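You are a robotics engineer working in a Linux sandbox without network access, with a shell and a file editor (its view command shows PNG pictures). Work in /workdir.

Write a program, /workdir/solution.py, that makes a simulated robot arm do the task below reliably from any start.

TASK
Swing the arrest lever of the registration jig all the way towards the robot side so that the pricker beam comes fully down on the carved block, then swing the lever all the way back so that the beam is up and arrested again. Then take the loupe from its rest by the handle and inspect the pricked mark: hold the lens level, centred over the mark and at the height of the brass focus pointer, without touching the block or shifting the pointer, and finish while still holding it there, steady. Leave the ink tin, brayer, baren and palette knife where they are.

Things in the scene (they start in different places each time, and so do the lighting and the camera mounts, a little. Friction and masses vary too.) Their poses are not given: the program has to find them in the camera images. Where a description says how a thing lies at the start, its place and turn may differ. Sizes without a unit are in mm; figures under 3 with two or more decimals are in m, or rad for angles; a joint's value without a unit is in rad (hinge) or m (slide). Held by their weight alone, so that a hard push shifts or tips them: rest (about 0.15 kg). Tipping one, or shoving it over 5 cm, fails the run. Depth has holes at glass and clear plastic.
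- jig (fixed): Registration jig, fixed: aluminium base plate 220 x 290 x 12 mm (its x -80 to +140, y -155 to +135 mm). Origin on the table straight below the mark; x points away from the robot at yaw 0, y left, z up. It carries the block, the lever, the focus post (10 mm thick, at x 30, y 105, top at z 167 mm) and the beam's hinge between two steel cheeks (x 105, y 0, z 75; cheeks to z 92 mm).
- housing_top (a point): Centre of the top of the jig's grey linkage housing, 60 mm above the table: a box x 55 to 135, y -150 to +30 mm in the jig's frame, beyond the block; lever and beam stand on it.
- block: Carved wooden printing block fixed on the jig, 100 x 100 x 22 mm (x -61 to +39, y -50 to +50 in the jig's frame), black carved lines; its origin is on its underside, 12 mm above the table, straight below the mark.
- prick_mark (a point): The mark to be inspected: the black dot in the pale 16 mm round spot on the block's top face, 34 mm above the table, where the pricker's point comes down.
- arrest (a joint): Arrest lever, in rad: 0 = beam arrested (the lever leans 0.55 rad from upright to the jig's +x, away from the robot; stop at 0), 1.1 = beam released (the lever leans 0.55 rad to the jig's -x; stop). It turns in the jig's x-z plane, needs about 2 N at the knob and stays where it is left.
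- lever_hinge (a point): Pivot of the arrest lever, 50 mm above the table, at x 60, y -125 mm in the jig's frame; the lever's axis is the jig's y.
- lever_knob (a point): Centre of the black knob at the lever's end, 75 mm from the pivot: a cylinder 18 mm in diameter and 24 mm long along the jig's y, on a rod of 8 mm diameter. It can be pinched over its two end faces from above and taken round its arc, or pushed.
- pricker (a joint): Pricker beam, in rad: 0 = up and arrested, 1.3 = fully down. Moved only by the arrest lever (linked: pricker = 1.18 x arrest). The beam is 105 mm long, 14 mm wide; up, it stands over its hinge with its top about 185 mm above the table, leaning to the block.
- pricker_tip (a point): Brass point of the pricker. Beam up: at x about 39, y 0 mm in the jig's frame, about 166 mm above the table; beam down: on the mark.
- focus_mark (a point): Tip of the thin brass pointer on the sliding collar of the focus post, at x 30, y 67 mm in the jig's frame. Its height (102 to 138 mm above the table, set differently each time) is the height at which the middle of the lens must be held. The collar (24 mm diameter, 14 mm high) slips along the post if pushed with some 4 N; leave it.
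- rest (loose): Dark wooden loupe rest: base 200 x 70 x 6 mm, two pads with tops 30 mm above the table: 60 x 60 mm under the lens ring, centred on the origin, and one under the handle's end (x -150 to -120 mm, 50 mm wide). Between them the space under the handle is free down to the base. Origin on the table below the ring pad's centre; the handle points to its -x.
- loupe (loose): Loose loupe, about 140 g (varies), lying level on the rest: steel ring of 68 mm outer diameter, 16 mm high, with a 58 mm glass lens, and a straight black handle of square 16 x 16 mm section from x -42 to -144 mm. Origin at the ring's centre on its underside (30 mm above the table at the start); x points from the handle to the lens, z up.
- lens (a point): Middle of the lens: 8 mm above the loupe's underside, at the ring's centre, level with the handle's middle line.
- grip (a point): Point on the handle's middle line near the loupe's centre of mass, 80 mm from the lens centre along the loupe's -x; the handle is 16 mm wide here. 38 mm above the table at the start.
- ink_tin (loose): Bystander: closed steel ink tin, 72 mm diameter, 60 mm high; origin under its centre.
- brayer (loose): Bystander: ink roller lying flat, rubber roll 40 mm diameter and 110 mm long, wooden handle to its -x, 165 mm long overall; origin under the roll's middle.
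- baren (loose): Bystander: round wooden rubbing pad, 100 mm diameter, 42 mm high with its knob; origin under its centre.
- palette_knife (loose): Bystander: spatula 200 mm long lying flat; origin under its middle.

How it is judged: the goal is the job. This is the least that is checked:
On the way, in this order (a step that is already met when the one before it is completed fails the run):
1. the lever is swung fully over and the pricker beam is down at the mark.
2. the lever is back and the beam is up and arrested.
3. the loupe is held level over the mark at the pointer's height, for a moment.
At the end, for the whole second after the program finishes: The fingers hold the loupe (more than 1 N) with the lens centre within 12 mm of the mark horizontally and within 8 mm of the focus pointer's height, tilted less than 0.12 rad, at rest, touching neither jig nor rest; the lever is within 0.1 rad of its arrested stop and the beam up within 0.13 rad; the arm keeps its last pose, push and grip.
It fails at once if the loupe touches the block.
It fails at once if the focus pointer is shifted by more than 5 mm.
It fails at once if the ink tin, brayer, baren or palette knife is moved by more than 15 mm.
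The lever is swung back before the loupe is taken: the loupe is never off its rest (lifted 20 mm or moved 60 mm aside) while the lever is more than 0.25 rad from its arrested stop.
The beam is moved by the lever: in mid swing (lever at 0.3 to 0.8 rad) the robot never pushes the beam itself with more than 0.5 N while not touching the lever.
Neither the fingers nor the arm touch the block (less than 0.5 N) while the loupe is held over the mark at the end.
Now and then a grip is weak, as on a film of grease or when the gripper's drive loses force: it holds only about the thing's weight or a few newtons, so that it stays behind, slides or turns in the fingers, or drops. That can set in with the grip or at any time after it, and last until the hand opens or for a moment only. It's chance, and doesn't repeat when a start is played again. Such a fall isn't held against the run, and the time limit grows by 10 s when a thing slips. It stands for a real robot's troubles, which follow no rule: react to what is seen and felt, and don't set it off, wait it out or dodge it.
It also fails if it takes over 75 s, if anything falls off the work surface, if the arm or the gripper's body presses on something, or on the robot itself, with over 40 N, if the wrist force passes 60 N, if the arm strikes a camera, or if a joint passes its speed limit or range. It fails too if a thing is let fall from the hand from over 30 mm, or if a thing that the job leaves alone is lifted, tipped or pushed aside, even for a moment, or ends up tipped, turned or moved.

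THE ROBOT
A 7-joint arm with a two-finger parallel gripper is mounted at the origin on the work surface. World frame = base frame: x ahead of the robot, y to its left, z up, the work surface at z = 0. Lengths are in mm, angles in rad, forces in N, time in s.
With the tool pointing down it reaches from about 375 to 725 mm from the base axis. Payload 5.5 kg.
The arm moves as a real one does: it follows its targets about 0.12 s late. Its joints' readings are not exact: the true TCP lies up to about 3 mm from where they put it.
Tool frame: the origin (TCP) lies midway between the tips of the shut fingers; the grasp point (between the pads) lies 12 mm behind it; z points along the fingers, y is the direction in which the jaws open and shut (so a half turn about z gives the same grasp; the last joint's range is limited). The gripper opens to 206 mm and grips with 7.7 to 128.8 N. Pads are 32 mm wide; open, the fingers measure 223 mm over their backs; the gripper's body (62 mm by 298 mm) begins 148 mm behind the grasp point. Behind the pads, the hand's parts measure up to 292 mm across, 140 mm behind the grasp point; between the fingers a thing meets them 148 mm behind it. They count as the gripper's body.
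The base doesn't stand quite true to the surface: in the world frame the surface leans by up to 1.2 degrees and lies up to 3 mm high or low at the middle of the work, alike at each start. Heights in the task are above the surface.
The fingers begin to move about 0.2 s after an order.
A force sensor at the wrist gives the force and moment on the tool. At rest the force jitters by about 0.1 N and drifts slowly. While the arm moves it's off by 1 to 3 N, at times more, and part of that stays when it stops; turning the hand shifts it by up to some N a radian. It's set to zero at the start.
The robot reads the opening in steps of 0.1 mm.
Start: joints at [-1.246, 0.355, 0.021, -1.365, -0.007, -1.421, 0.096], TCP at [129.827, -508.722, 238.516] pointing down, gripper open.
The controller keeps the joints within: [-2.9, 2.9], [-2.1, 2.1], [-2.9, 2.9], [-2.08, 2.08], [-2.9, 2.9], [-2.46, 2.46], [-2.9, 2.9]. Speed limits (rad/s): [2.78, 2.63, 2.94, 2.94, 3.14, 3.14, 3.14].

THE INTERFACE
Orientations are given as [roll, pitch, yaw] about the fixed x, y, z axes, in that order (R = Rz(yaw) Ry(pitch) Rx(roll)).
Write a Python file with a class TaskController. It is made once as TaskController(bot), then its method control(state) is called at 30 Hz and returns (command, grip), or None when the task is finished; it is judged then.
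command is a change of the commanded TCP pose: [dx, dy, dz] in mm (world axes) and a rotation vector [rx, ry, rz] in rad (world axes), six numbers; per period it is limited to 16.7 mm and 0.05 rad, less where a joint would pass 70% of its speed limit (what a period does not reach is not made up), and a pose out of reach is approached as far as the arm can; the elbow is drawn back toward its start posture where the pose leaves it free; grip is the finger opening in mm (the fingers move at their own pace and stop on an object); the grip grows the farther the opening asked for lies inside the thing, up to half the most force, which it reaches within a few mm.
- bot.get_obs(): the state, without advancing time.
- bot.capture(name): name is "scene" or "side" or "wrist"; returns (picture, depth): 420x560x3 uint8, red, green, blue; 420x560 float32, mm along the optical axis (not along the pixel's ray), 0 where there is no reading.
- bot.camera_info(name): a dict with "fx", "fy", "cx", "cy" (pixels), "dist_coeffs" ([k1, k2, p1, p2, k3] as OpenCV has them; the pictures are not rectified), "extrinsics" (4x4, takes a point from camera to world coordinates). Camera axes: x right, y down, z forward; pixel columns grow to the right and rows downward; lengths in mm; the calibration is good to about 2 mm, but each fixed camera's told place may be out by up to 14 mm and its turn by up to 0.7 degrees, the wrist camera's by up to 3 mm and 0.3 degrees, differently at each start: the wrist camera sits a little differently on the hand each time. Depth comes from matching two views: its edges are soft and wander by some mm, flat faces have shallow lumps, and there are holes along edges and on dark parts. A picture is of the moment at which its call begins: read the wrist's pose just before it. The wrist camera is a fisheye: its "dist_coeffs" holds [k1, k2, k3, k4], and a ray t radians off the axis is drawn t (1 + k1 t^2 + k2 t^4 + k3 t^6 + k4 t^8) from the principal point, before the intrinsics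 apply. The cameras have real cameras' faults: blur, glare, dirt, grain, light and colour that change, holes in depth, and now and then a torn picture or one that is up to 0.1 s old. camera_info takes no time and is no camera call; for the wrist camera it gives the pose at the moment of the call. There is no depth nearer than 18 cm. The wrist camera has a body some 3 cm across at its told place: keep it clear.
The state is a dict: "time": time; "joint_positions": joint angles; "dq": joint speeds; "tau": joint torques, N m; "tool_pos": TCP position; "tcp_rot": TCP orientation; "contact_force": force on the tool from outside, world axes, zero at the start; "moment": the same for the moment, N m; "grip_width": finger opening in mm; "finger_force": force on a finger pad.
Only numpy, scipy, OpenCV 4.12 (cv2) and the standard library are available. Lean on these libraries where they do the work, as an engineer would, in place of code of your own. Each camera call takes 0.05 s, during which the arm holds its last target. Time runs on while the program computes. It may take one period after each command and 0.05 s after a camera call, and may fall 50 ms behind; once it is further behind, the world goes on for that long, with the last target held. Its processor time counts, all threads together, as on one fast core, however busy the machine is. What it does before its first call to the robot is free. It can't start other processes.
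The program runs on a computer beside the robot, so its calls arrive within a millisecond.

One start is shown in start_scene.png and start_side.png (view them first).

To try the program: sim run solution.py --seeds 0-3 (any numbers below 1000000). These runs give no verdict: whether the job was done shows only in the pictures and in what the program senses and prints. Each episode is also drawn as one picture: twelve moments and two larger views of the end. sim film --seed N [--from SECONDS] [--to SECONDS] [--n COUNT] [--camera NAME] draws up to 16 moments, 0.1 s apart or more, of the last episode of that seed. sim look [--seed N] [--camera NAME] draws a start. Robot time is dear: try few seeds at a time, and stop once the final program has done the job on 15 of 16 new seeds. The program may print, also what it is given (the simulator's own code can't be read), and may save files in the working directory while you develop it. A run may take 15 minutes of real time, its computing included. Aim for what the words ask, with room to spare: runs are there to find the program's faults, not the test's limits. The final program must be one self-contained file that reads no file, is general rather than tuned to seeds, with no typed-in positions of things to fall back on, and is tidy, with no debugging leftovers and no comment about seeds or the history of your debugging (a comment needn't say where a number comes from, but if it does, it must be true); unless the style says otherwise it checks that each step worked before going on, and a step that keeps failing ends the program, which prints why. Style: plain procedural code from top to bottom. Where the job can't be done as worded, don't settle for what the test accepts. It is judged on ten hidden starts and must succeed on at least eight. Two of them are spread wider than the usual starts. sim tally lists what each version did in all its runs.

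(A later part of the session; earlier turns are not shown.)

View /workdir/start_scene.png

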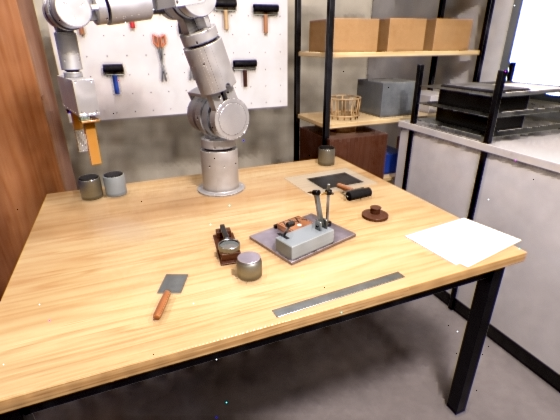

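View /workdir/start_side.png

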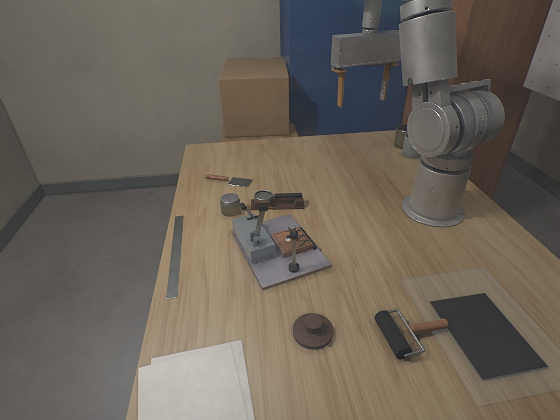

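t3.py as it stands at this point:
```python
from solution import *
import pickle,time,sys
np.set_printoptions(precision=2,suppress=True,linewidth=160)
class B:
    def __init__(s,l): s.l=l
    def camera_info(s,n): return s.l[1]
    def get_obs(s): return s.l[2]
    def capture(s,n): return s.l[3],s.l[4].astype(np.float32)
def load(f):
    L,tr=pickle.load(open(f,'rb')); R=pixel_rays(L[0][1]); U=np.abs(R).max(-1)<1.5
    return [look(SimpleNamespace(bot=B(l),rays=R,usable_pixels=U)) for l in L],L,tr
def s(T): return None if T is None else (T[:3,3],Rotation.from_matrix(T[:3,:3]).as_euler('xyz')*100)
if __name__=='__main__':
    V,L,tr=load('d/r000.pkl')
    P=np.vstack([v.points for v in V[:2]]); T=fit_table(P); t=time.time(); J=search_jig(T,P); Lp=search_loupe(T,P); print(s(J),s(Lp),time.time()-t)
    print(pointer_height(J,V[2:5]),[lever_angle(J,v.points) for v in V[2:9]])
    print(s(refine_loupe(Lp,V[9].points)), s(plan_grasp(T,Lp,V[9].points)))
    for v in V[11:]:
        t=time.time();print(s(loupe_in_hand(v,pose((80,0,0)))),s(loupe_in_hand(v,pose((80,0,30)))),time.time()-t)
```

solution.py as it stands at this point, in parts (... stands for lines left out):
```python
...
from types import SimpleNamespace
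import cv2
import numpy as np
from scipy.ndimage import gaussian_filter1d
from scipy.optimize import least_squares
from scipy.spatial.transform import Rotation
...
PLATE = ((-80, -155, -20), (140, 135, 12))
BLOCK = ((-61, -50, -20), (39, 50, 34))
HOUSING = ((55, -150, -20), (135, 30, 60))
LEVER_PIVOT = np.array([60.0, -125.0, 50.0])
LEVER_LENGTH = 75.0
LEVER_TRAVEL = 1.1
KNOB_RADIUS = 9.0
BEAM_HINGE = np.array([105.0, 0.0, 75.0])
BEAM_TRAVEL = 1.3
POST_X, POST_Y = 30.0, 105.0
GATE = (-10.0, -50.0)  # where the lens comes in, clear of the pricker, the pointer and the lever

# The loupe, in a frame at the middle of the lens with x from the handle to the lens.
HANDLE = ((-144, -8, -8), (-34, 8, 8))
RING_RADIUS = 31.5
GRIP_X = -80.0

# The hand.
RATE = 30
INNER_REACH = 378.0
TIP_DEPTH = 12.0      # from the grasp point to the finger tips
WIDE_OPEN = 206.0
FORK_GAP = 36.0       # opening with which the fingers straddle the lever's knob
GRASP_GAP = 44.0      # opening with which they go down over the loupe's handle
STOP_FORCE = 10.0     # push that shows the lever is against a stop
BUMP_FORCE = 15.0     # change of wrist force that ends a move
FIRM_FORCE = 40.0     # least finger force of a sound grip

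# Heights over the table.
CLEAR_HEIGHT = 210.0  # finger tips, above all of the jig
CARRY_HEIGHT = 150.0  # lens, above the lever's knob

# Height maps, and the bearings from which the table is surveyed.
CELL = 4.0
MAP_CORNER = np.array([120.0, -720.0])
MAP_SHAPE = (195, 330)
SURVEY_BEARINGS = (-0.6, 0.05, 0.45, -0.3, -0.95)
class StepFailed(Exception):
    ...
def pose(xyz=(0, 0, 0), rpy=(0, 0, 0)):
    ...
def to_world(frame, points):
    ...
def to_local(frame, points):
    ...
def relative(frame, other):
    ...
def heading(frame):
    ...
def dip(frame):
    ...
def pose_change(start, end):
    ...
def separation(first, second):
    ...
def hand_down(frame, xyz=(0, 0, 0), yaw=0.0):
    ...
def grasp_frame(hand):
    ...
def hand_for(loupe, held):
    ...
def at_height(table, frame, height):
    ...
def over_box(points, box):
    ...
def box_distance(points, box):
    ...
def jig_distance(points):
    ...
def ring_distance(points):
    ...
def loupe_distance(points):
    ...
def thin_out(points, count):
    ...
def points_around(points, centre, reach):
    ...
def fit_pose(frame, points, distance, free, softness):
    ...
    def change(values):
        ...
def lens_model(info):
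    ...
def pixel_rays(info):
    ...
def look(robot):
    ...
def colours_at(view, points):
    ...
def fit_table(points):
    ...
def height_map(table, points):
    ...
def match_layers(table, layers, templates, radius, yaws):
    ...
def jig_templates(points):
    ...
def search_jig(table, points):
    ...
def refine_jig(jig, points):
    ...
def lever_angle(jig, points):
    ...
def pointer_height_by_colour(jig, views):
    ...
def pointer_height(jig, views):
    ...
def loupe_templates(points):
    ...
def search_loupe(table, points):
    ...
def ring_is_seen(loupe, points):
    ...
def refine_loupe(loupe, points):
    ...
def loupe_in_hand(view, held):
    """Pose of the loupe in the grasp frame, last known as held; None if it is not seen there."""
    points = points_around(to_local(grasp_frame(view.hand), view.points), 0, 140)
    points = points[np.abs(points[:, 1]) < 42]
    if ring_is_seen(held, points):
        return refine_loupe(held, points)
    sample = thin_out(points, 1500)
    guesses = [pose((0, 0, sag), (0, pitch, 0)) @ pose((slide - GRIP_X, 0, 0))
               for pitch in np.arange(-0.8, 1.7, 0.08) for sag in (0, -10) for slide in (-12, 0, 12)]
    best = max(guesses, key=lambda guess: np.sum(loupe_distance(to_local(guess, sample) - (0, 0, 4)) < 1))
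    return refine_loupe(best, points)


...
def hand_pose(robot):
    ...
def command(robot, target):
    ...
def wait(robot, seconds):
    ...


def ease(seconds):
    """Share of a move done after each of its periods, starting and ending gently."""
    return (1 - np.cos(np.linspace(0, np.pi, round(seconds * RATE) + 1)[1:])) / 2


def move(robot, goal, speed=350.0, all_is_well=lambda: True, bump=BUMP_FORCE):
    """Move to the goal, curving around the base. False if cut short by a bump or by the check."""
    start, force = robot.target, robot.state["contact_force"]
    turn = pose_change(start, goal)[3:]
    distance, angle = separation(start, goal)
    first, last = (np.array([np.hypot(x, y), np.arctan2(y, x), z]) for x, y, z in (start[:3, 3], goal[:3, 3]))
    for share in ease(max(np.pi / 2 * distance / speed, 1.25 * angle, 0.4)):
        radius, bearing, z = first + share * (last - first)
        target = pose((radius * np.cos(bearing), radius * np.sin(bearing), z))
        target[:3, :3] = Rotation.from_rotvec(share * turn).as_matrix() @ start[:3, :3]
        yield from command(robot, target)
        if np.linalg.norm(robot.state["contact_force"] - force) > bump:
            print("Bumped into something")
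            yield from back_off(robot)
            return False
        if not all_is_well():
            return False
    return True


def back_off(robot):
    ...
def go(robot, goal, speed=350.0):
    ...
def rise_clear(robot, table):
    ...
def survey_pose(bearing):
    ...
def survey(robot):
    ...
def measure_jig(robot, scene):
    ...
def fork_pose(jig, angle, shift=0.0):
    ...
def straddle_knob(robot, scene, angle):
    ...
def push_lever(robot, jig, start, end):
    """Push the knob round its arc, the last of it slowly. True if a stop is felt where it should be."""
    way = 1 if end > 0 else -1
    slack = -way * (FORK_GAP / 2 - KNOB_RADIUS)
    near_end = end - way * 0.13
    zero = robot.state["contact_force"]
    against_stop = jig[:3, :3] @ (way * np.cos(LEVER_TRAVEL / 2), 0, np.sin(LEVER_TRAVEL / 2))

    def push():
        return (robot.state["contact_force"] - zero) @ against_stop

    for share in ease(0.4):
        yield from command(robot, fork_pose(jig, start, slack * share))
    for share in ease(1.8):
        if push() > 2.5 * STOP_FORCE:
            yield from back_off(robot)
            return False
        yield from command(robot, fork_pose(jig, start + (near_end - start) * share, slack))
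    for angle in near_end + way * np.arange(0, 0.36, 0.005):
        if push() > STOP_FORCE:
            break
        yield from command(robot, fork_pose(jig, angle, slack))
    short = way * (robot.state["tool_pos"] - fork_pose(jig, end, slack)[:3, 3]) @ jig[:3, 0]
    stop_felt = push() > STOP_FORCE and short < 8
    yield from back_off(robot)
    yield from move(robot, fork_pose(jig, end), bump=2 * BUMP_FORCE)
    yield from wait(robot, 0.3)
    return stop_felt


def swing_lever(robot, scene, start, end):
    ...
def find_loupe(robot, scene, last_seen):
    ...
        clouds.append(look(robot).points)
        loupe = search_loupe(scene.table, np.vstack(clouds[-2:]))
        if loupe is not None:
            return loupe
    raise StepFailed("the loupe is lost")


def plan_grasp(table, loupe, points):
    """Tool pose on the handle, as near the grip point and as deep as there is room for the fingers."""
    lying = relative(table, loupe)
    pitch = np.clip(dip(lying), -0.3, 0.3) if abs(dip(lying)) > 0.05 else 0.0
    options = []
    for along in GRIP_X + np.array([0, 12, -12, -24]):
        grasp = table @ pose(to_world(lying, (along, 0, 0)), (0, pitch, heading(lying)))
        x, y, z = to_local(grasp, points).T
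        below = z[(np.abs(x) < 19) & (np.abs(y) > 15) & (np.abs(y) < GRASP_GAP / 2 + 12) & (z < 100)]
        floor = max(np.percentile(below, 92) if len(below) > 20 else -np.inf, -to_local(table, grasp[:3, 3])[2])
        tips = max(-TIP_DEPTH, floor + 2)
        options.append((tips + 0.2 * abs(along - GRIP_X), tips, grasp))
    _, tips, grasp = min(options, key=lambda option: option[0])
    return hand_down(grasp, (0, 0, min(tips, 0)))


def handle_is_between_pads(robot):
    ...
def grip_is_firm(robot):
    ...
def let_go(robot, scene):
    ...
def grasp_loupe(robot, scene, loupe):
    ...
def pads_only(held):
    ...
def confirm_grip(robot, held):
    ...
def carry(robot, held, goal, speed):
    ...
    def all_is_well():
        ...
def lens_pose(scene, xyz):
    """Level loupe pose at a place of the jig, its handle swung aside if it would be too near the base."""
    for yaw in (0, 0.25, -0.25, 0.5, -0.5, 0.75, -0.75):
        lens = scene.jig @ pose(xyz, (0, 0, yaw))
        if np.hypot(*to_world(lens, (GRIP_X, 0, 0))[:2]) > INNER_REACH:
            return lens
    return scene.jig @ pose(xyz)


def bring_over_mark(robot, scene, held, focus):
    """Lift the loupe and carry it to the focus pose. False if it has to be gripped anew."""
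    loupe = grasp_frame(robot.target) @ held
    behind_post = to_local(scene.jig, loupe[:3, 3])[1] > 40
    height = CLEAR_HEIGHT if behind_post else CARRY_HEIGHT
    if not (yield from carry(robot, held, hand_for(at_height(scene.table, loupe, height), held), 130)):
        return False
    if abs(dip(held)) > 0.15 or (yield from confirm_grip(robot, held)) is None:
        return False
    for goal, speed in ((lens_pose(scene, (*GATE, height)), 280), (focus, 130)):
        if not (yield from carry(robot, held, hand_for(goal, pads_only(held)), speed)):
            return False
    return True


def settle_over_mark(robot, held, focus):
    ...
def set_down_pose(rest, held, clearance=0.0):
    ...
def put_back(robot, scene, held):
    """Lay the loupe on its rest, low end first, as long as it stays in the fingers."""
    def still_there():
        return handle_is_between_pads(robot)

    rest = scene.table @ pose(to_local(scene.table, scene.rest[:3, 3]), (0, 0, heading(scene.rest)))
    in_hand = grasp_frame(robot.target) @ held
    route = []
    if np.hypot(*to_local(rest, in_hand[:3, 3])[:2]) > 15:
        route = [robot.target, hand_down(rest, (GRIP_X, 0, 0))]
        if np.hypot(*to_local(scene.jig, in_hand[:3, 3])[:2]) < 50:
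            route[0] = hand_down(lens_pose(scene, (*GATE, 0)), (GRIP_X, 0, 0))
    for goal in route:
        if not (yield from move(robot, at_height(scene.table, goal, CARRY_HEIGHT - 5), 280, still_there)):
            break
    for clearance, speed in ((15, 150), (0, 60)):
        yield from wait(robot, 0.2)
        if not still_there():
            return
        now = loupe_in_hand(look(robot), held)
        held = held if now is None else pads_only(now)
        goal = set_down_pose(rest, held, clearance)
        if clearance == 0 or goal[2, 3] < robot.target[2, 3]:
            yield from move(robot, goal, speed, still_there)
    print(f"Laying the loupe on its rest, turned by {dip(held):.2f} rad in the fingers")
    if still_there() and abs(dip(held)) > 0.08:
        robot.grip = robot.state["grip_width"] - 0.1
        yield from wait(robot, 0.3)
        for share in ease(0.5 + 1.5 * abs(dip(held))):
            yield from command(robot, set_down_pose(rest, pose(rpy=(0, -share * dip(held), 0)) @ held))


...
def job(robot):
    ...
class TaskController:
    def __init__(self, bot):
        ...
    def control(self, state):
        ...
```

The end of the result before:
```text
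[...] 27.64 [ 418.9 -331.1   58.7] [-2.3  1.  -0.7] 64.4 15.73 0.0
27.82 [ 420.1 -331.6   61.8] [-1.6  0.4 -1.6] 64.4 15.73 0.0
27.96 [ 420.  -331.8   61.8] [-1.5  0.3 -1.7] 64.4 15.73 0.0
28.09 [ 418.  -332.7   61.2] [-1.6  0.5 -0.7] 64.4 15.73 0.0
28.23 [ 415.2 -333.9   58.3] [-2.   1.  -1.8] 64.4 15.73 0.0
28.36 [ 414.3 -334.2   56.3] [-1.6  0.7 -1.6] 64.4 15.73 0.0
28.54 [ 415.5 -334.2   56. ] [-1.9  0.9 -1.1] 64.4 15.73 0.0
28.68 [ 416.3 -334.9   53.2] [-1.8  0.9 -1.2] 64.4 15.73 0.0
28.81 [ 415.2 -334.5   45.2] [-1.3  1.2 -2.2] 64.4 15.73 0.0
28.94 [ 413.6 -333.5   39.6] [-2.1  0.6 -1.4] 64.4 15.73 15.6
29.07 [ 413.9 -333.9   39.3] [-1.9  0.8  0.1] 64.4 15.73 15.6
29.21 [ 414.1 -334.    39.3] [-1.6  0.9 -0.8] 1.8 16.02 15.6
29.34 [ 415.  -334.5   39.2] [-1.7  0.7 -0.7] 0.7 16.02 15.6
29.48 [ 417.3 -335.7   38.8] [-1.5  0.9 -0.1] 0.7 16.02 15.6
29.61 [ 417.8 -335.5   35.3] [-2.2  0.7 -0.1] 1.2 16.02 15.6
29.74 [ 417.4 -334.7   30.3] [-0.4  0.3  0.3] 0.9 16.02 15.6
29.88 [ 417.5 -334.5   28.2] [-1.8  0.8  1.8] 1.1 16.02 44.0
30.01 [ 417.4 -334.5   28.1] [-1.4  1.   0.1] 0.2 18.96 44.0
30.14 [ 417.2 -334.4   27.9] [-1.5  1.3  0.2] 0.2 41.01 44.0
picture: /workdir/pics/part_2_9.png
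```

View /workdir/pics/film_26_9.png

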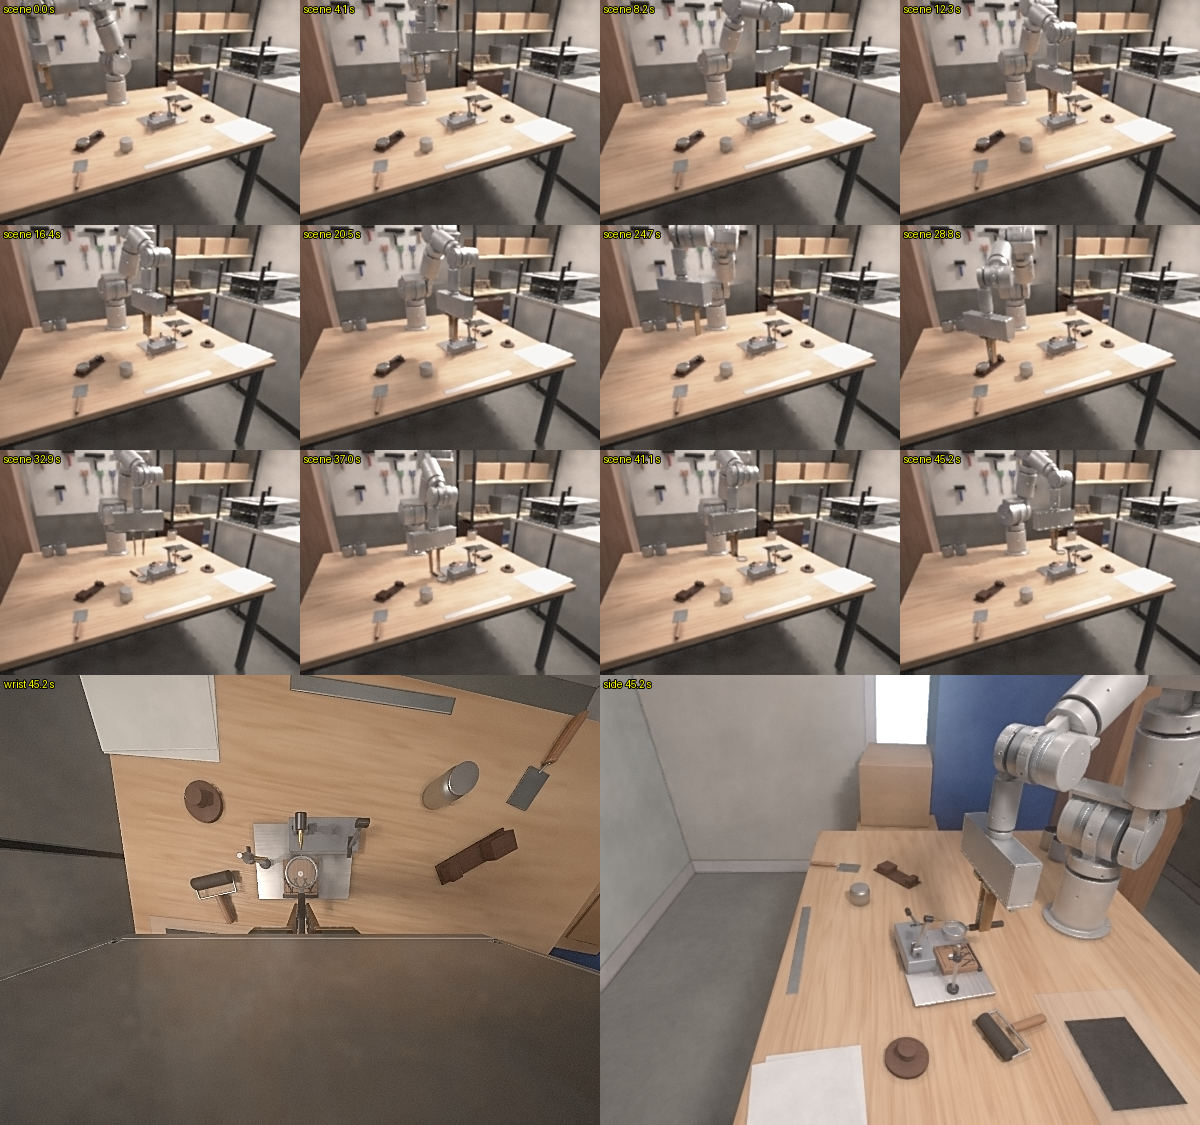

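```bash
cd /workdir; t(){ (cat solution.py logger.py inject.py offgrip.py; echo "DELAY,LAST,OPEN,OFF=$2") > inj$1.py; sim run inj$1.py --seeds $1; }
t 7 2.8,99,15.9,-20; python3 - <<'E'
import pickle,numpy as np,glob
np.set_printoptions(precision=1,suppress=True)
tr=pickle.load(open(sorted(glob.glob('d/r*.pkl'))[-1],'rb'))[1]
for st,T,g in tr[::6]:
    if 26.5<st['time']<40 and g<50: print(round(st['time'],2),st['tool_pos'],st['contact_force'],round(st['finger_force'],1),round(st['grip_width'],2),round(g,1))
E
sim film --seed 7 --from 28 --to 38 --n 16 --camera side
```

```text
seed 7: ran (56.4 s, 2.55 s of it while the program computed)
  peaks (forces smoothed over 0.04 s; joint_speed as a share of its limit): {'wrist_N': 14.73, 'joint_speed': 0.48}
  printed:
    Pointer height readings: [123.7 125.8 126.8]
    jig [443.  91.] 0.08 loupe [ 517. -325.] 0.07 t 7.075
    Lever to 1.1: stop felt True, seen at 1.11
    Lever to 0.0: stop felt True, seen at 0.00
    Bumped into something
    Bumped into something
    The grip failed at 37.1 s
    Laying the loupe on its rest, turned by 0.00 rad in the fingers
    Lens over the mark: off by [ 0.3 -0.1  0.4] mm, tilted 0.004 rad
    log d/r020.pkl
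seed 7 drawn, picture: /workdir/pics/film_27_7.png
1 run
26.67 [ 416.2 -331.5   31. ] [-1.3  0.3 -0.2] 0.0 43.95 44.0
26.87 [ 411.  -327.9   40.8] [-2.3  1.1 -1.9] 0.0 43.95 44.0
27.07 [ 413.5 -329.1   78.1] [-1.5  0.  -0.4] 0.0 43.95 44.0
27.27 [ 414.5 -328.9  127. ] [-1.   0.4 -0.5] 0.0 43.95 44.0
27.47 [ 415.9 -329.1  174.4] [-2.2  0.9  0.5] 0.0 43.95 44.0
27.67 [ 417.  -329.4  205.7] [-1.4  0.2  1. ] 0.0 43.95 44.0
31.07 [ 435.3 -330.3  210.4] [-1.6  0.3  1.2] 0.0 119.95 44.0
31.27 [ 438.6 -329.1  185.7] [-1.7  1.4  1.2] 0.0 88.2 44.0
31.48 [ 435.9 -330.2  139. ] [-1.7  0.5 -0.1] 0.0 46.6 44.0
31.68 [ 434.4 -329.8   90.9] [-2.6  0.3 -1.4] 0.0 44.1 44.0
31.88 [ 433.4 -329.3   62.4] [-1.4  0.9 -2.5] 0.0 43.95 44.0
32.08 [ 433.5 -330.7   60.4] [-1.8  0.5  0.5] 0.0 43.95 44.0
32.27 [ 433.5 -330.6   60.4] [-1.8  0.9  0.2] 0.0 43.95 44.0
32.48 [ 435.6 -331.9   60.7] [-2.   1.5  0. ] 0.0 43.95 44.0
32.67 [ 439.4 -334.4   55.7] [-0.9  0.3  1.3] 0.0 43.95 44.0
32.88 [ 435.1 -331.9   39.9] [-2.1  1.  -0.4] 0.0 43.95 44.0
33.08 [ 434.7 -331.9   29.7] [-1.8  0.5 -0.3] 0.0 43.95 44.0
33.27 [ 434.8 -332.    26.8] [-1.3  0.7  0.6] 0.0 43.95 44.0
33.48 [ 434.8 -332.    26.9] [-1.3  0.9  0.3] 0.0 43.95 44.0
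33.67 [ 434.8 -331.9   26.9] [-1.5  0.8  0.4] 0.0 43.95 0.0
33.88 [ 434.7 -331.9   27. ] [-1.5  0.6  0.3] 0.0 20.29 0.0
34.08 [ 434.6 -331.8   26.9] [-1.3  1.   2.9] 64.4 15.73 0.0
34.27 [ 434.6 -331.8   26.9] [0.2 0.2 6. ] 64.4 15.73 0.0
34.52 [ 434.5 -331.8   26.9] [ 1.6  0.5 13.4] 64.4 15.73 0.0
34.77 [ 434.6 -331.8   27.1] [-0.6  0.2 -1.3] 64.4 15.73 0.0
34.98 [ 434.1 -331.7   27.5] [-1.7  0.5 -1.3] 64.4 15.73 0.0
35.23 [ 435.1 -332.7   27.4] [-1.7 -0.  -1.8] 64.4 15.73 0.0
35.42 [ 434.9 -332.7   27.1] [-0.7 -0.7 -1.3] 64.4 15.73 0.0
35.62 [ 431.8 -330.1   37.3] [-2.2  1.3 -2.3] 64.4 15.73 0.0
35.83 [ 435.1 -331.8   63.3] [-1.9  1.  -2.3] 64.4 15.73 0.0
36.08 [ 435.8 -332.3   94.4] [-1.7  0.2 -0.4] 64.4 15.73 0.0
36.27 [ 434.8 -329.   112.2] [-2.4  1.1 -1.2] 64.4 15.73 0.0
36.52 [ 437.6 -330.6  133.9] [-0.6  0.3 -1. ] 64.4 15.73 0.0
36.83 [ 435.5 -330.5  139.8] [-1.9  0.9 -1.4] 64.4 15.73 0.0
37.02 [ 435.7 -327.3  141.2] [-1.6 -2.4 -0.8] 64.4 15.73 0.0
37.23 [ 436.9 -303.7  140.1] [-2.3  3.6 -2.2] 3.6 16.02 0.0
37.42 [ 440.7 -304.1  143.1] [-1.6  0.5 -1.3] 3.7 16.02 0.0
37.62 [ 441.9 -305.3  146.5] [-1.8  1.8 -2.4] 3.6 16.02 0.0
37.83 [ 441.1 -322.7  149.8] [-1.4  0.4 -1.3] 3.7 16.02 0.0
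38.02 [ 437.6 -333.3  147.1] [-1.8  0.4 -1.7] 3.7 16.02 0.0
38.27 [ 436.8 -332.1  146.4] [-1.2  0.5 -0.4] 3.7 16.02 0.0
38.48 [ 436.9 -331.4  133.8] [-1.1  0.2 -0.3] 3.7 16.02 0.0
38.67 [ 435.8 -330.7  105.6] [-1.   0.5 -0.8] 3.7 16.02 0.0
38.88 [ 434.4 -331.1   75.5] [-1.9  0.7 -2.3] 3.7 16.02 0.0
39.08 [ 433.8 -331.7   51.7] [-1.4  0.9 -2.4] 3.7 16.02 0.0
39.27 [ 434.9 -332.5   43.1] [-2.   0.6 -2.1] 3.7 16.02 0.0
39.52 [ 435.6 -332.8   43.1] [-2.1  0.6 -1.6] 3.7 16.02 0.0
39.73 [ 437.6 -334.2   38.4] [-1.5  0.1 -0.5] 3.7 16.02 0.0
39.92 [ 434.1 -332.3   27.5] [-2.1  0.8 -1.6] 3.7 16.02 44.0
picture: /workdir/pics/part_3_7.png
```

```bash
cd /workdir; python3 - <<'E'
s=open('solution.py').read()
def rep(a,b):
    global s
    assert s.count(a)==1,a
    s=s.replace(a,b)
rep(", bump=BUMP_FORCE):","):")
rep(", bump=2 * BUMP_FORCE)",")")
rep('''        if np.linalg.norm(robot.state["contact_force"] - force) > bump:
''','''        felt = robot.state["contact_force"]
        if np.linalg.norm(felt - force) > BUMP_FORCE and np.linalg.norm(felt) > np.linalg.norm(force):
''')
rep("# change of wrist force that ends a move","# rise of the wrist force that ends a move")
open('solution.py','w').write(s)
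E
t(){ (cat solution.py logger.py inject.py offgrip.py; echo "DELAY,LAST,OPEN,OFF=$2") > inj$1.py; sim run inj$1.py --seeds $1; }
t 2 3.2,99,15.95,-14;  sim film --seed 2 --from 29 --to 39 --n 16 --camera scene
```

```text
seed 2: stopped at 30.40 s: the force at the wrist passed 60 N (30.4 s, 1.27 s of it while the program computed)
  peaks (forces smoothed over 0.04 s; joint_speed as a share of its limit): {'wrist_N': 60.58, 'joint_speed': 0.47}
  printed:
    Pointer height readings: [120.  121.5 122.2]
    jig [482.  93.] -0.25 loupe [ 598. -218.] 0.06 t 7.175
    Lever to 1.1: stop felt True, seen at 1.12
    Lever to 0.0: stop felt True, seen at -0.04
    The grip failed at 29.6 s
    Bumped into something
seed 2 drawn, picture: /workdir/pics/film_28_2.png
1 run
picture: /workdir/pics/part_4_2.png
```

```bash
cd /workdir; sim film --seed 2 --from 28.9 --to 30.4 --n 16 --camera wrist; sim film --seed 2 --from 28.9 --to 30.4 --n 16 --camera side
```

View /workdir/pics/film_28_2.png

View /workdir/pics/part_5_2.png

```text
picture: /workdir/pics/part_5_2.png
picture: /workdir/pics/part_6_2.png
```

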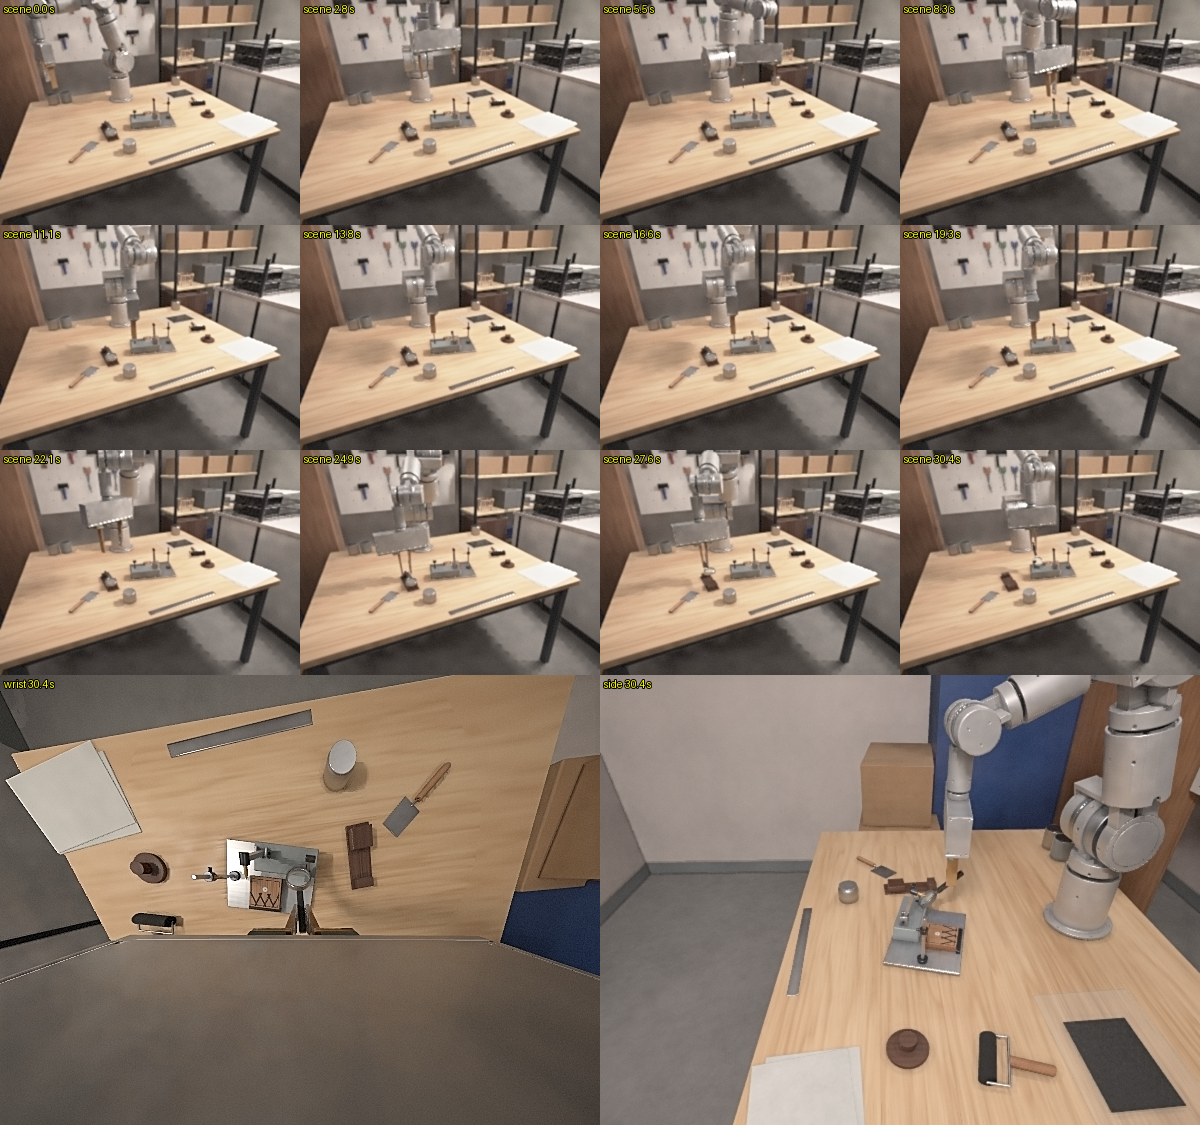

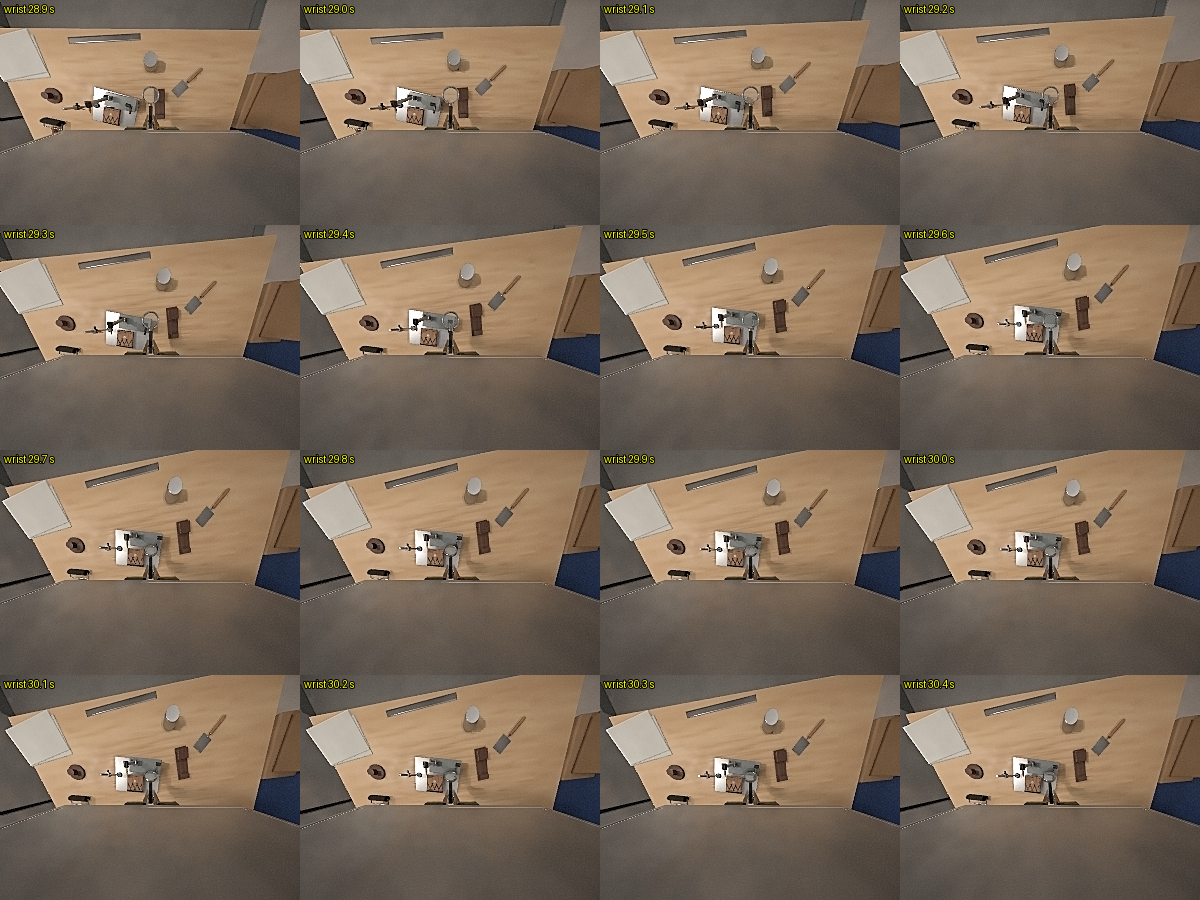

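```bash
cd /workdir; python3 - <<'E'
s=open('solution.py').read()
def rep(a,b):
    global s
    assert s.count(a)==1,a
    s=s.replace(a,b)
rep("GATE = (-10.0, -50.0)  # where the lens comes in, clear of the pricker, the pointer and the lever\n",
"""
# Way of the lens to the mark, in the jig's (x, y). At the carrying height the loupe misses the
# lever, the housing and the block on it, even if it swings down in the fingers.
WAY_IN = ((40.0, -200.0), (-10.0, -50.0))
""")
rep("CARRY_HEIGHT = 150.0  # lens, above the lever's knob","CARRY_HEIGHT = 165.0  # grasp point, with the loupe in the fingers")
rep('''    behind_post = to_local(scene.jig, loupe[:3, 3])[1] > 40
    height = CLEAR_HEIGHT if behind_post else CARRY_HEIGHT
''','''    side = to_local(scene.jig, loupe[:3, 3])[1]
    height = CLEAR_HEIGHT if side > POST_Y - 65 else CARRY_HEIGHT
''')
rep('''    for goal, speed in ((lens_pose(scene, (*GATE, height)), 280), (focus, 130)):
        if not (yield from carry(robot, held, hand_for(goal, pads_only(held)), speed)):
            return False
    return True
''','''    for x, y in WAY_IN if side < WAY_IN[0][1] else WAY_IN[1:]:
        if not (yield from carry(robot, held, hand_for(lens_pose(scene, (x, y, height)), pads_only(held)), 250)):
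            return False
    return (yield from carry(robot, held, hand_for(focus, pads_only(held)), 130))
''')
i=s.index("    in_hand = grasp_frame(robot.target) @ held\n"); j=s.index("    print(f\"Laying")
s=s[:i]+'''    lens = to_world(grasp_frame(robot.target), (-GRIP_X, 0, 0))
    if np.hypot(*to_local(rest, lens)[:2]) > 15:
        lens_x, lens_y, _ = to_local(scene.jig, lens)
        way_out = [lens_pose(scene, (x, y, 0)) for x, y in WAY_IN[::-1] if y < lens_y - 5] + [rest]
        route = [hand_down(place, (GRIP_X, 0, 0)) for place in way_out]
        if np.hypot(lens_x, lens_y) > 30:  # not under the pricker, so it can rise first
            route.insert(0, robot.target)
        for goal in route:
            goal = at_height(scene.table, goal, CARRY_HEIGHT - TIP_DEPTH)
            if not (yield from move(robot, goal, 250, still_there)):
                return
    for clearance in (15, 0):
        yield from wait(robot, 0.2)
        if not still_there():
            return
        now = loupe_in_hand(look(robot), held)
        held = held if now is None else pads_only(now)
        goal = set_down_pose(rest, held, clearance)
        if clearance == 0 or goal[2, 3] < robot.target[2, 3]:
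            yield from move(robot, goal, 130 if clearance and now is not None else 45, still_there)
'''+s[j:]
open('solution.py','w').write(s)
import pickle,numpy as np,glob
X=[]
for f in glob.glob('d/r01[0-9].pkl'):
    for st,T,g in pickle.load(open(f,'rb'))[1]:
        p=st['tool_pos']; 
        if st['joint_positions'][3]<-1.85: X.append((np.hypot(*p[:2]),p[2],st['joint_positions'][3]))
X=np.array(X); c=np.linalg.lstsq(np.c_[X[:,:2],np.ones(len(X))],X[:,2],rcond=None)[0]; print(c,[(z,(-2.08-c[2]-c[1]*z)/c[0]) for z in (10,26,90,153,210)])
E
t(){ (cat solution.py logger.py inject.py offgrip.py; echo "DELAY,LAST,OPEN,OFF=$2") > inj$1.py; sim run inj$1.py --seeds $1; }
t 2 3.9,99,15.95,-14;  sim film --seed 2 --from 29.5 --to 39 --n 16 --camera side
```

```text
[ 2.81038477e-03  9.72337555e-04 -3.16574924e+00] [(10, np.float64(382.8749276515733)), (26, np.float64(377.3392440595566)), (90, np.float64(355.19650969148995)), (153, np.float64(333.3997555479243)), (210, np.float64(313.67888275136494))]
seed 2: ran (57.5 s, 2.03 s of it while the program computed)
  peaks (forces smoothed over 0.04 s; joint_speed as a share of its limit): {'wrist_N': 13.16, 'joint_speed': 0.47}
  printed:
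    Pointer height readings: [121.2 121.4 122.3]
    jig [482.  93.] -0.25 loupe [ 599. -218.] 0.06 t 7.2167
    Lever to 1.1: stop felt True, seen at 1.12
    Lever to 0.0: stop felt True, seen at -0.03
    The grip failed at 30.3 s
    Laying the loupe on its rest, turned by 1.54 rad in the fingers
    Poor grip: 16.0 mm, 6.9 N
    Lens over the mark: off by [ 0.3 -0.1  0.7] mm, tilted 0.002 rad
    log d/r021.pkl
seed 2 drawn, picture: /workdir/pics/film_29_2.png
1 run
picture: /workdir/pics/part_7_2.png
```

View /workdir/pics/part_7_2.png

```bash
cd /workdir; cat > t6.py <<'E'
from t3 import *
V,L,tr=load('d/r021.pkl')
P=np.vstack([v.points for v in V[:2]]); T=fit_table(P); print(s(search_loupe(T,P)))
t=[]
for v,l in zip(V,L):
    st=l[2]
    if 29<st['time']<47:
        print(round(st['time'],1),st['tool_pos'],round(st['grip_width']),s(search_loupe(T,v.points)) if st['grip_width']>100 else s(loupe_in_hand(v,pose((94,0,0)))))
        t.append(cv2.resize(v.picture[100:280,180:380,::-1],None,fx=1.5,fy=1.5))
while len(t)%5:t.append(t[0]*0)
cv2.imwrite('m.png',np.vstack([np.hstack(t[i:i+5]) for i in range(0,len(t),5)]))
for st,T,g in tr[::6]:
    if 33<st['time']<39.5: print(round(st['time'],2),st['tool_pos'],st['contact_force'],round(st['finger_force'],1),g)
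E
python3 t6.py
```

View /workdir/m.png

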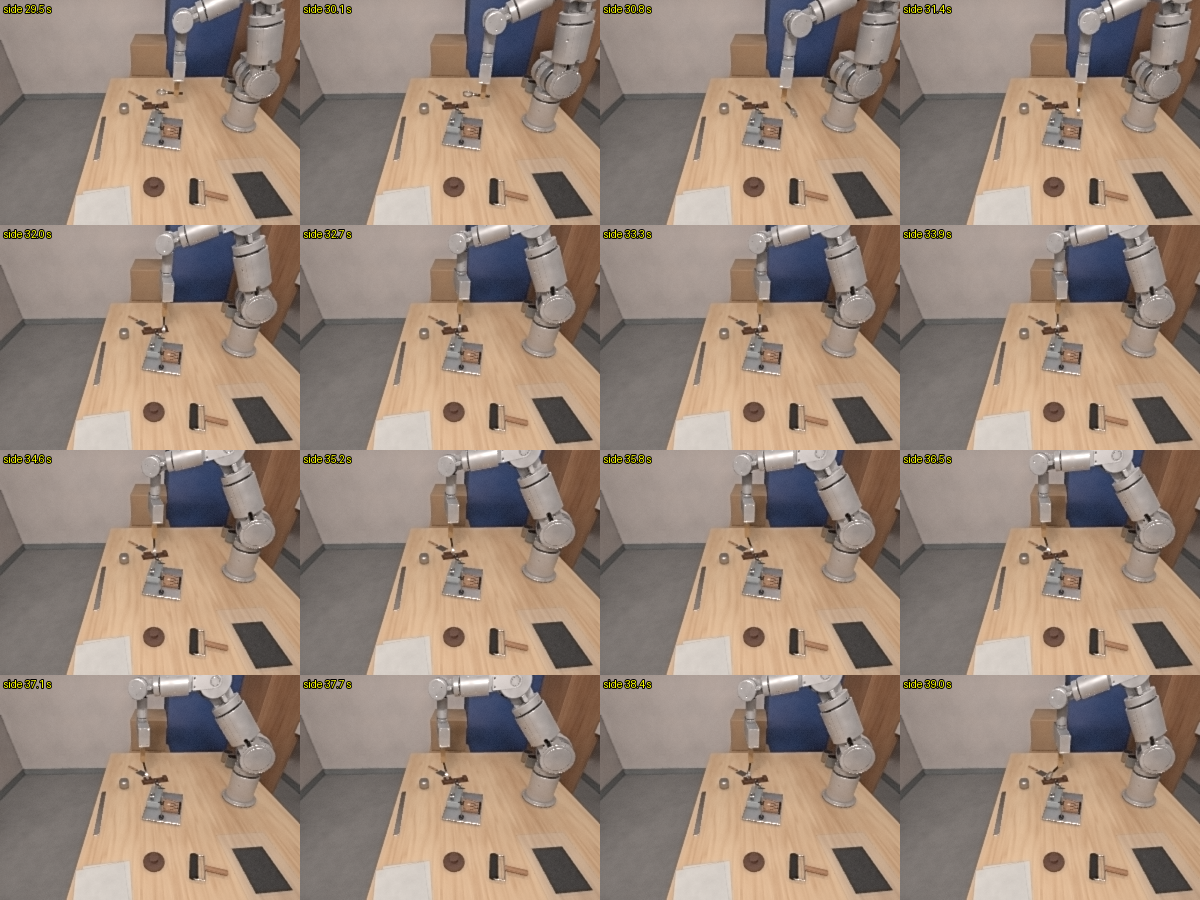

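```text
(array([ 598.75, -218.23,   38.88]), array([ 4.07, -0.86,  5.83]))
29.0 [ 487.19 -199.98  153.36] 16 (array([96.14, -0.28,  0.59]), array([ 0.17, -0.11, -0.73]))
29.4 [ 431.26 -134.67  153.25] 16 (array([96.21, -0.37,  0.59]), array([-0.04, -0.02, -3.18]))
29.8 [381.44 -87.14 152.92] 16 (array([96.12, -0.18,  0.65]), array([ 0.34, -0.03,  2.19]))
30.0 [377.06 -83.55 153.14] 16 (array([96.02, -0.43,  0.65]), array([-0.29, -0.08, -3.03]))
32.5 [ 519.18 -221.45  154.  ] 16 (array([  -7.42,   -3.13, -122.99]), array([303.43, 153.37, 308.33]))
32.8 [ 519.59 -220.78  153.92] 16 (array([  -6.89,    2.51, -121.39]), array([214.94, 151.54, 211.76]))
42.8 [ 479.14 -182.62  250.26] 204 (array([ 583.73, -219.37,   37.36]), array([-0.58,  0.74,  5.08]))
44.3 [ 501.89 -220.96  211.88] 120 (array([ 583.64, -220.06,   37.09]), array([-1.06,  0.58,  4.1 ]))
33.17 [ 519.14 -221.44  153.74] [-0.72  0.92 -1.55] 1.7 0.0
33.37 [ 519.57 -220.9   154.42] [-0.91  1.05 -2.3 ] 1.7 0.0
33.57 [ 525.5  -221.71  157.11] [-0.7   1.13 -1.43] 1.7 0.0
33.77 [ 529.51 -221.43  156.28] [-0.52  0.95 -1.53] 1.7 0.0
33.97 [ 535.15 -221.34  157.14] [-0.03  0.35 -2.12] 1.7 0.0
34.17 [ 541.71 -221.13  158.4 ] [-0.58  0.83 -1.69] 1.7 0.0
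34.37 [ 548.96 -220.8   159.68] [-0.76  1.42 -1.44] 1.7 0.0
34.57 [ 556.9  -220.38  161.14] [-0.49  1.48 -1.86] 1.7 0.0
34.77 [ 565.3  -219.84  162.68] [-0.6   0.86 -1.72] 1.7 0.0
34.97 [ 573.95 -219.19  164.25] [-1.06  1.23 -1.76] 1.7 0.0
35.17 [ 582.78 -218.5   165.87] [-0.85  1.11 -1.94] 1.8 0.0
35.37 [ 591.46 -217.84  167.47] [-0.78  0.89 -1.71] 1.7 0.0
35.57 [ 599.82 -217.21  169.01] [-0.83  1.04 -2.12] 1.8 0.0
35.77 [ 607.71 -216.64  170.48] [-0.35  1.09 -1.76] 1.8 0.0
35.97 [ 614.97 -216.1   171.82] [-0.24  1.02 -1.23] 1.7 0.0
36.17 [ 621.52 -215.53  173.04] [-0.71  1.41 -1.46] 1.8 0.0
36.37 [ 627.5  -213.57  174.03] [-0.59  1.38 -1.46] 1.8 0.0
36.57 [ 632.29 -212.27  174.87] [-0.36  0.82 -1.34] 1.8 0.0
36.77 [ 635.72 -211.71  175.49] [-0.29  1.13 -1.52] 1.7 0.0
36.97 [ 637.89 -211.37  175.89] [-0.31  1.21 -1.36] 1.8 0.0
37.17 [ 638.85 -211.04  176.05] [-0.06  1.25 -1.48] 1.7 15.923
37.37 [ 639.02 -210.79  176.04] [-0.13  1.23 -1.26] 1.8 15.923
37.57 [ 639.18 -210.55  176.01] [-0.25  0.98 -1.15] 1.8 15.923
37.77 [ 634.66 -209.26  174.6 ] [2.56 0.86 9.9 ] 5.7 15.923
37.97 [ 624.59 -208.71  175.29] [ 1.58  0.54 10.46] 7.5 15.923
38.17 [ 608.95 -209.72  174.84] [ 0.26  0.48 11.67] 7.1 15.923
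38.37 [ 588.77 -211.17  171.49] [-0.18  0.57 13.  ] 7.0 15.923
38.57 [ 565.62 -212.8   164.27] [-2.36  0.06 12.25] 7.1 15.923
38.77 [ 542.05 -213.44  151.57] [-0.56  1.77 -0.15] 1.8 15.923
38.97 [ 520.27 -214.93  135.46] [-0.63  0.83  0.03] 1.8 15.923
39.17 [ 501.82 -216.25  116.24] [-0.97  1.11 -0.66] 1.8 15.923
39.37 [ 487.93 -217.3    96.21] [-0.21  0.8  -0.18] 1.8 15.923
```

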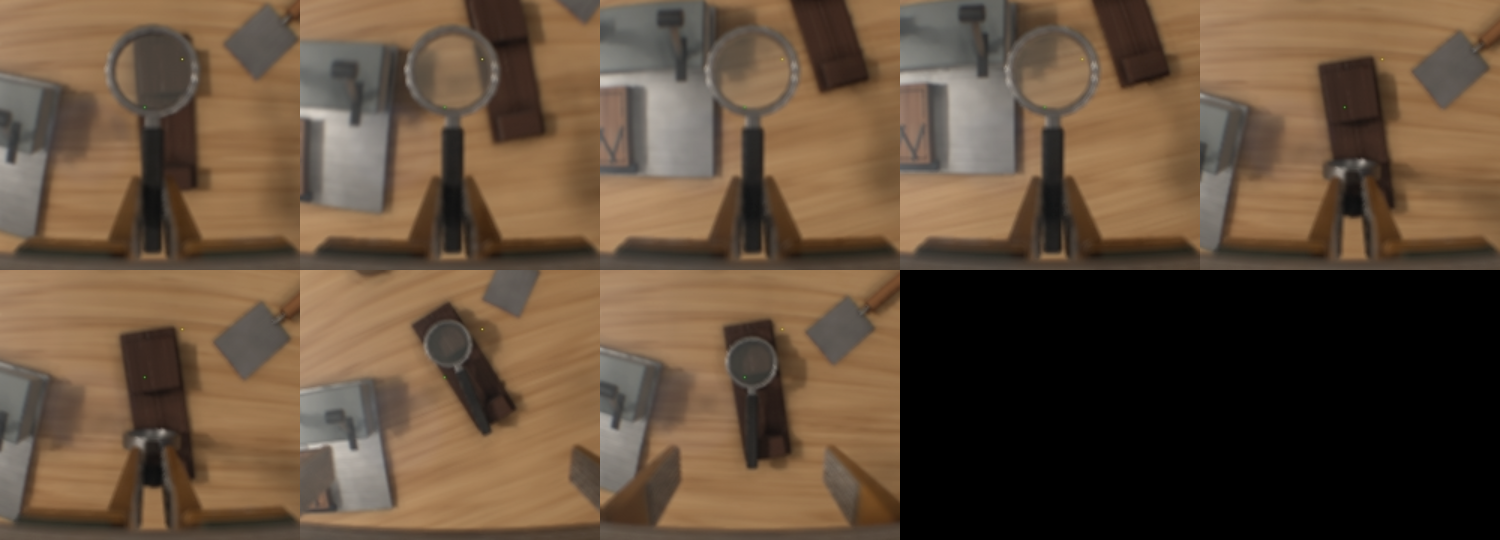

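```bash
cd /workdir; python3 - <<'E'
s=open('solution.py').read()
def rep(a,b):
    global s
    assert s.count(a)==1,a
    s=s.replace(a,b)
rep("view.points), 0, 140)","view.points), 0, 175)")
rep("for sag in (0, -10) for slide in (-12, 0, 12)]","for sag in (0, -10) for slide in (-12, 0, 14, 28)]")
rep('''        for goal in route:
            goal = at_height(scene.table, goal, CARRY_HEIGHT - TIP_DEPTH)
            if not (yield from move(robot, goal, 250, still_there)):
''','''        now = loupe_in_hand(look(robot), held)
        height = CLEAR_HEIGHT if now is None or abs(dip(now)) > 0.15 else CARRY_HEIGHT - TIP_DEPTH
        for goal in route:
            if not (yield from move(robot, at_height(scene.table, goal, height), 250, still_there)):
''')
rep("INNER_REACH = 378.0\n","INNER_REACH = 385.0   # least distance from the base for a low, upright hand\n")
rep('''    for yaw in (0, 0.25, -0.25, 0.5, -0.5, 0.75, -0.75):
        lens = scene.jig @ pose(xyz, (0, 0, yaw))
        if np.hypot(*to_world(lens, (GRIP_X, 0, 0))[:2]) > INNER_REACH:
            return lens
    return scene.jig @ pose(xyz)
''','''    options = [scene.jig @ pose(xyz, (0, 0, yaw)) for yaw in (0, 0.25, -0.25, 0.5, -0.5, 0.75, -0.75)]
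    return max(options, key=lambda lens: min(grip_radius(lens), INNER_REACH))
''')
rep('''def plan_grasp(''','''def grip_radius(loupe):
    """Distance of the handle's grip point from the base axis."""
    return np.hypot(*to_world(loupe, (GRIP_X, 0, 0))[:2])


def plan_grasp(''')
rep('''> 0.05 else 0.0
''','''> 0.05 else 0.0
    pitch += np.clip((INNER_REACH + 15 - grip_radius(loupe)) / 300, 0, 0.12)  # leaning back reaches nearer
''')
rep('''        floor = max(np.percentile(below, 92) if len(below) > 20 else -np.inf, -to_local(table, grasp[:3, 3])[2])
''','''        floor = 16 * abs(pitch) - to_local(table, grasp[:3, 3])[2]
        if len(below) > 20:
            floor = max(floor, np.percentile(below, 92))
''')
open('solution.py','w').write(s)
E
t(){ (cat solution.py logger.py inject.py offgrip.py; echo "DELAY,LAST,OPEN,OFF=$2") > inj$1.py; sim run inj$1.py --seeds $1; }
t 16 4.2,0.5,30,0; t 21 5.3,99,15.95,-12; t 13 7.3,99,15.8,0
```

```text
seed 16: ran (47.92 s, 1.58 s of it while the program computed)
  peaks (forces smoothed over 0.04 s; joint_speed as a share of its limit): {'wrist_N': 15.7, 'joint_speed': 0.56}
  printed:
    Pointer height readings: [123.4 123.4 125.7]
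    jig [421. 152.] -0.09 loupe [ 538. -191.] -0.56 t 7.2583
    Lever to 1.1: stop felt True, seen at 1.11
    Lever to 0.0: stop felt True, seen at -0.03
    The grip failed at 31.6 s
    Lens over the mark: off by [ 1.6 -2.   0.3] mm, tilted 0.002 rad
    log d/r022.pkl
seed 16 drawn, picture: /workdir/pics/film_30_16.png
1 run
seed 21: ran (58.1 s, 1.37 s of it while the program computed)
  peaks (forces smoothed over 0.04 s; joint_speed as a share of its limit): {'wrist_N': 13.81, 'joint_speed': 0.49}
  printed:
    Pointer height readings: [118.9 119.1 120. ]
    jig [426. 114.] 0.13 loupe [ 551. -277.] -0.62 t 6.75
    Lever to 1.1: stop felt True, seen at 1.11
    Lever to 0.0: stop felt True, seen at 0.01
    The grip failed at 32.6 s
    Laying the loupe on its rest, turned by 1.45 rad in the fingers
    Lens over the mark: off by [0.4 0.  0.5] mm, tilted 0.005 rad
    log d/r023.pkl
seed 21 drawn, picture: /workdir/pics/film_31_21.png
1 run
seed 13: ran (35.82 s, 1.45 s of it while the program computed)
  peaks (forces smoothed over 0.04 s; joint_speed as a share of its limit): {'wrist_N': 12.85, 'joint_speed': 0.49}
  printed:
    Pointer height readings: [120.  120.6 120.9]
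    jig [424. 149.] 0.13 loupe [ 512. -227.] -0.38 t 7.45
    Lever to 1.1: stop felt True, seen at 1.11
    Lever to 0.0: stop felt True, seen at -0.01
    Lens over the mark: off by [ 0.3 -0.3  0.6] mm, tilted 0.006 rad
    log d/r024.pkl
seed 13 drawn, picture: /workdir/pics/film_32_13.png
1 run
```

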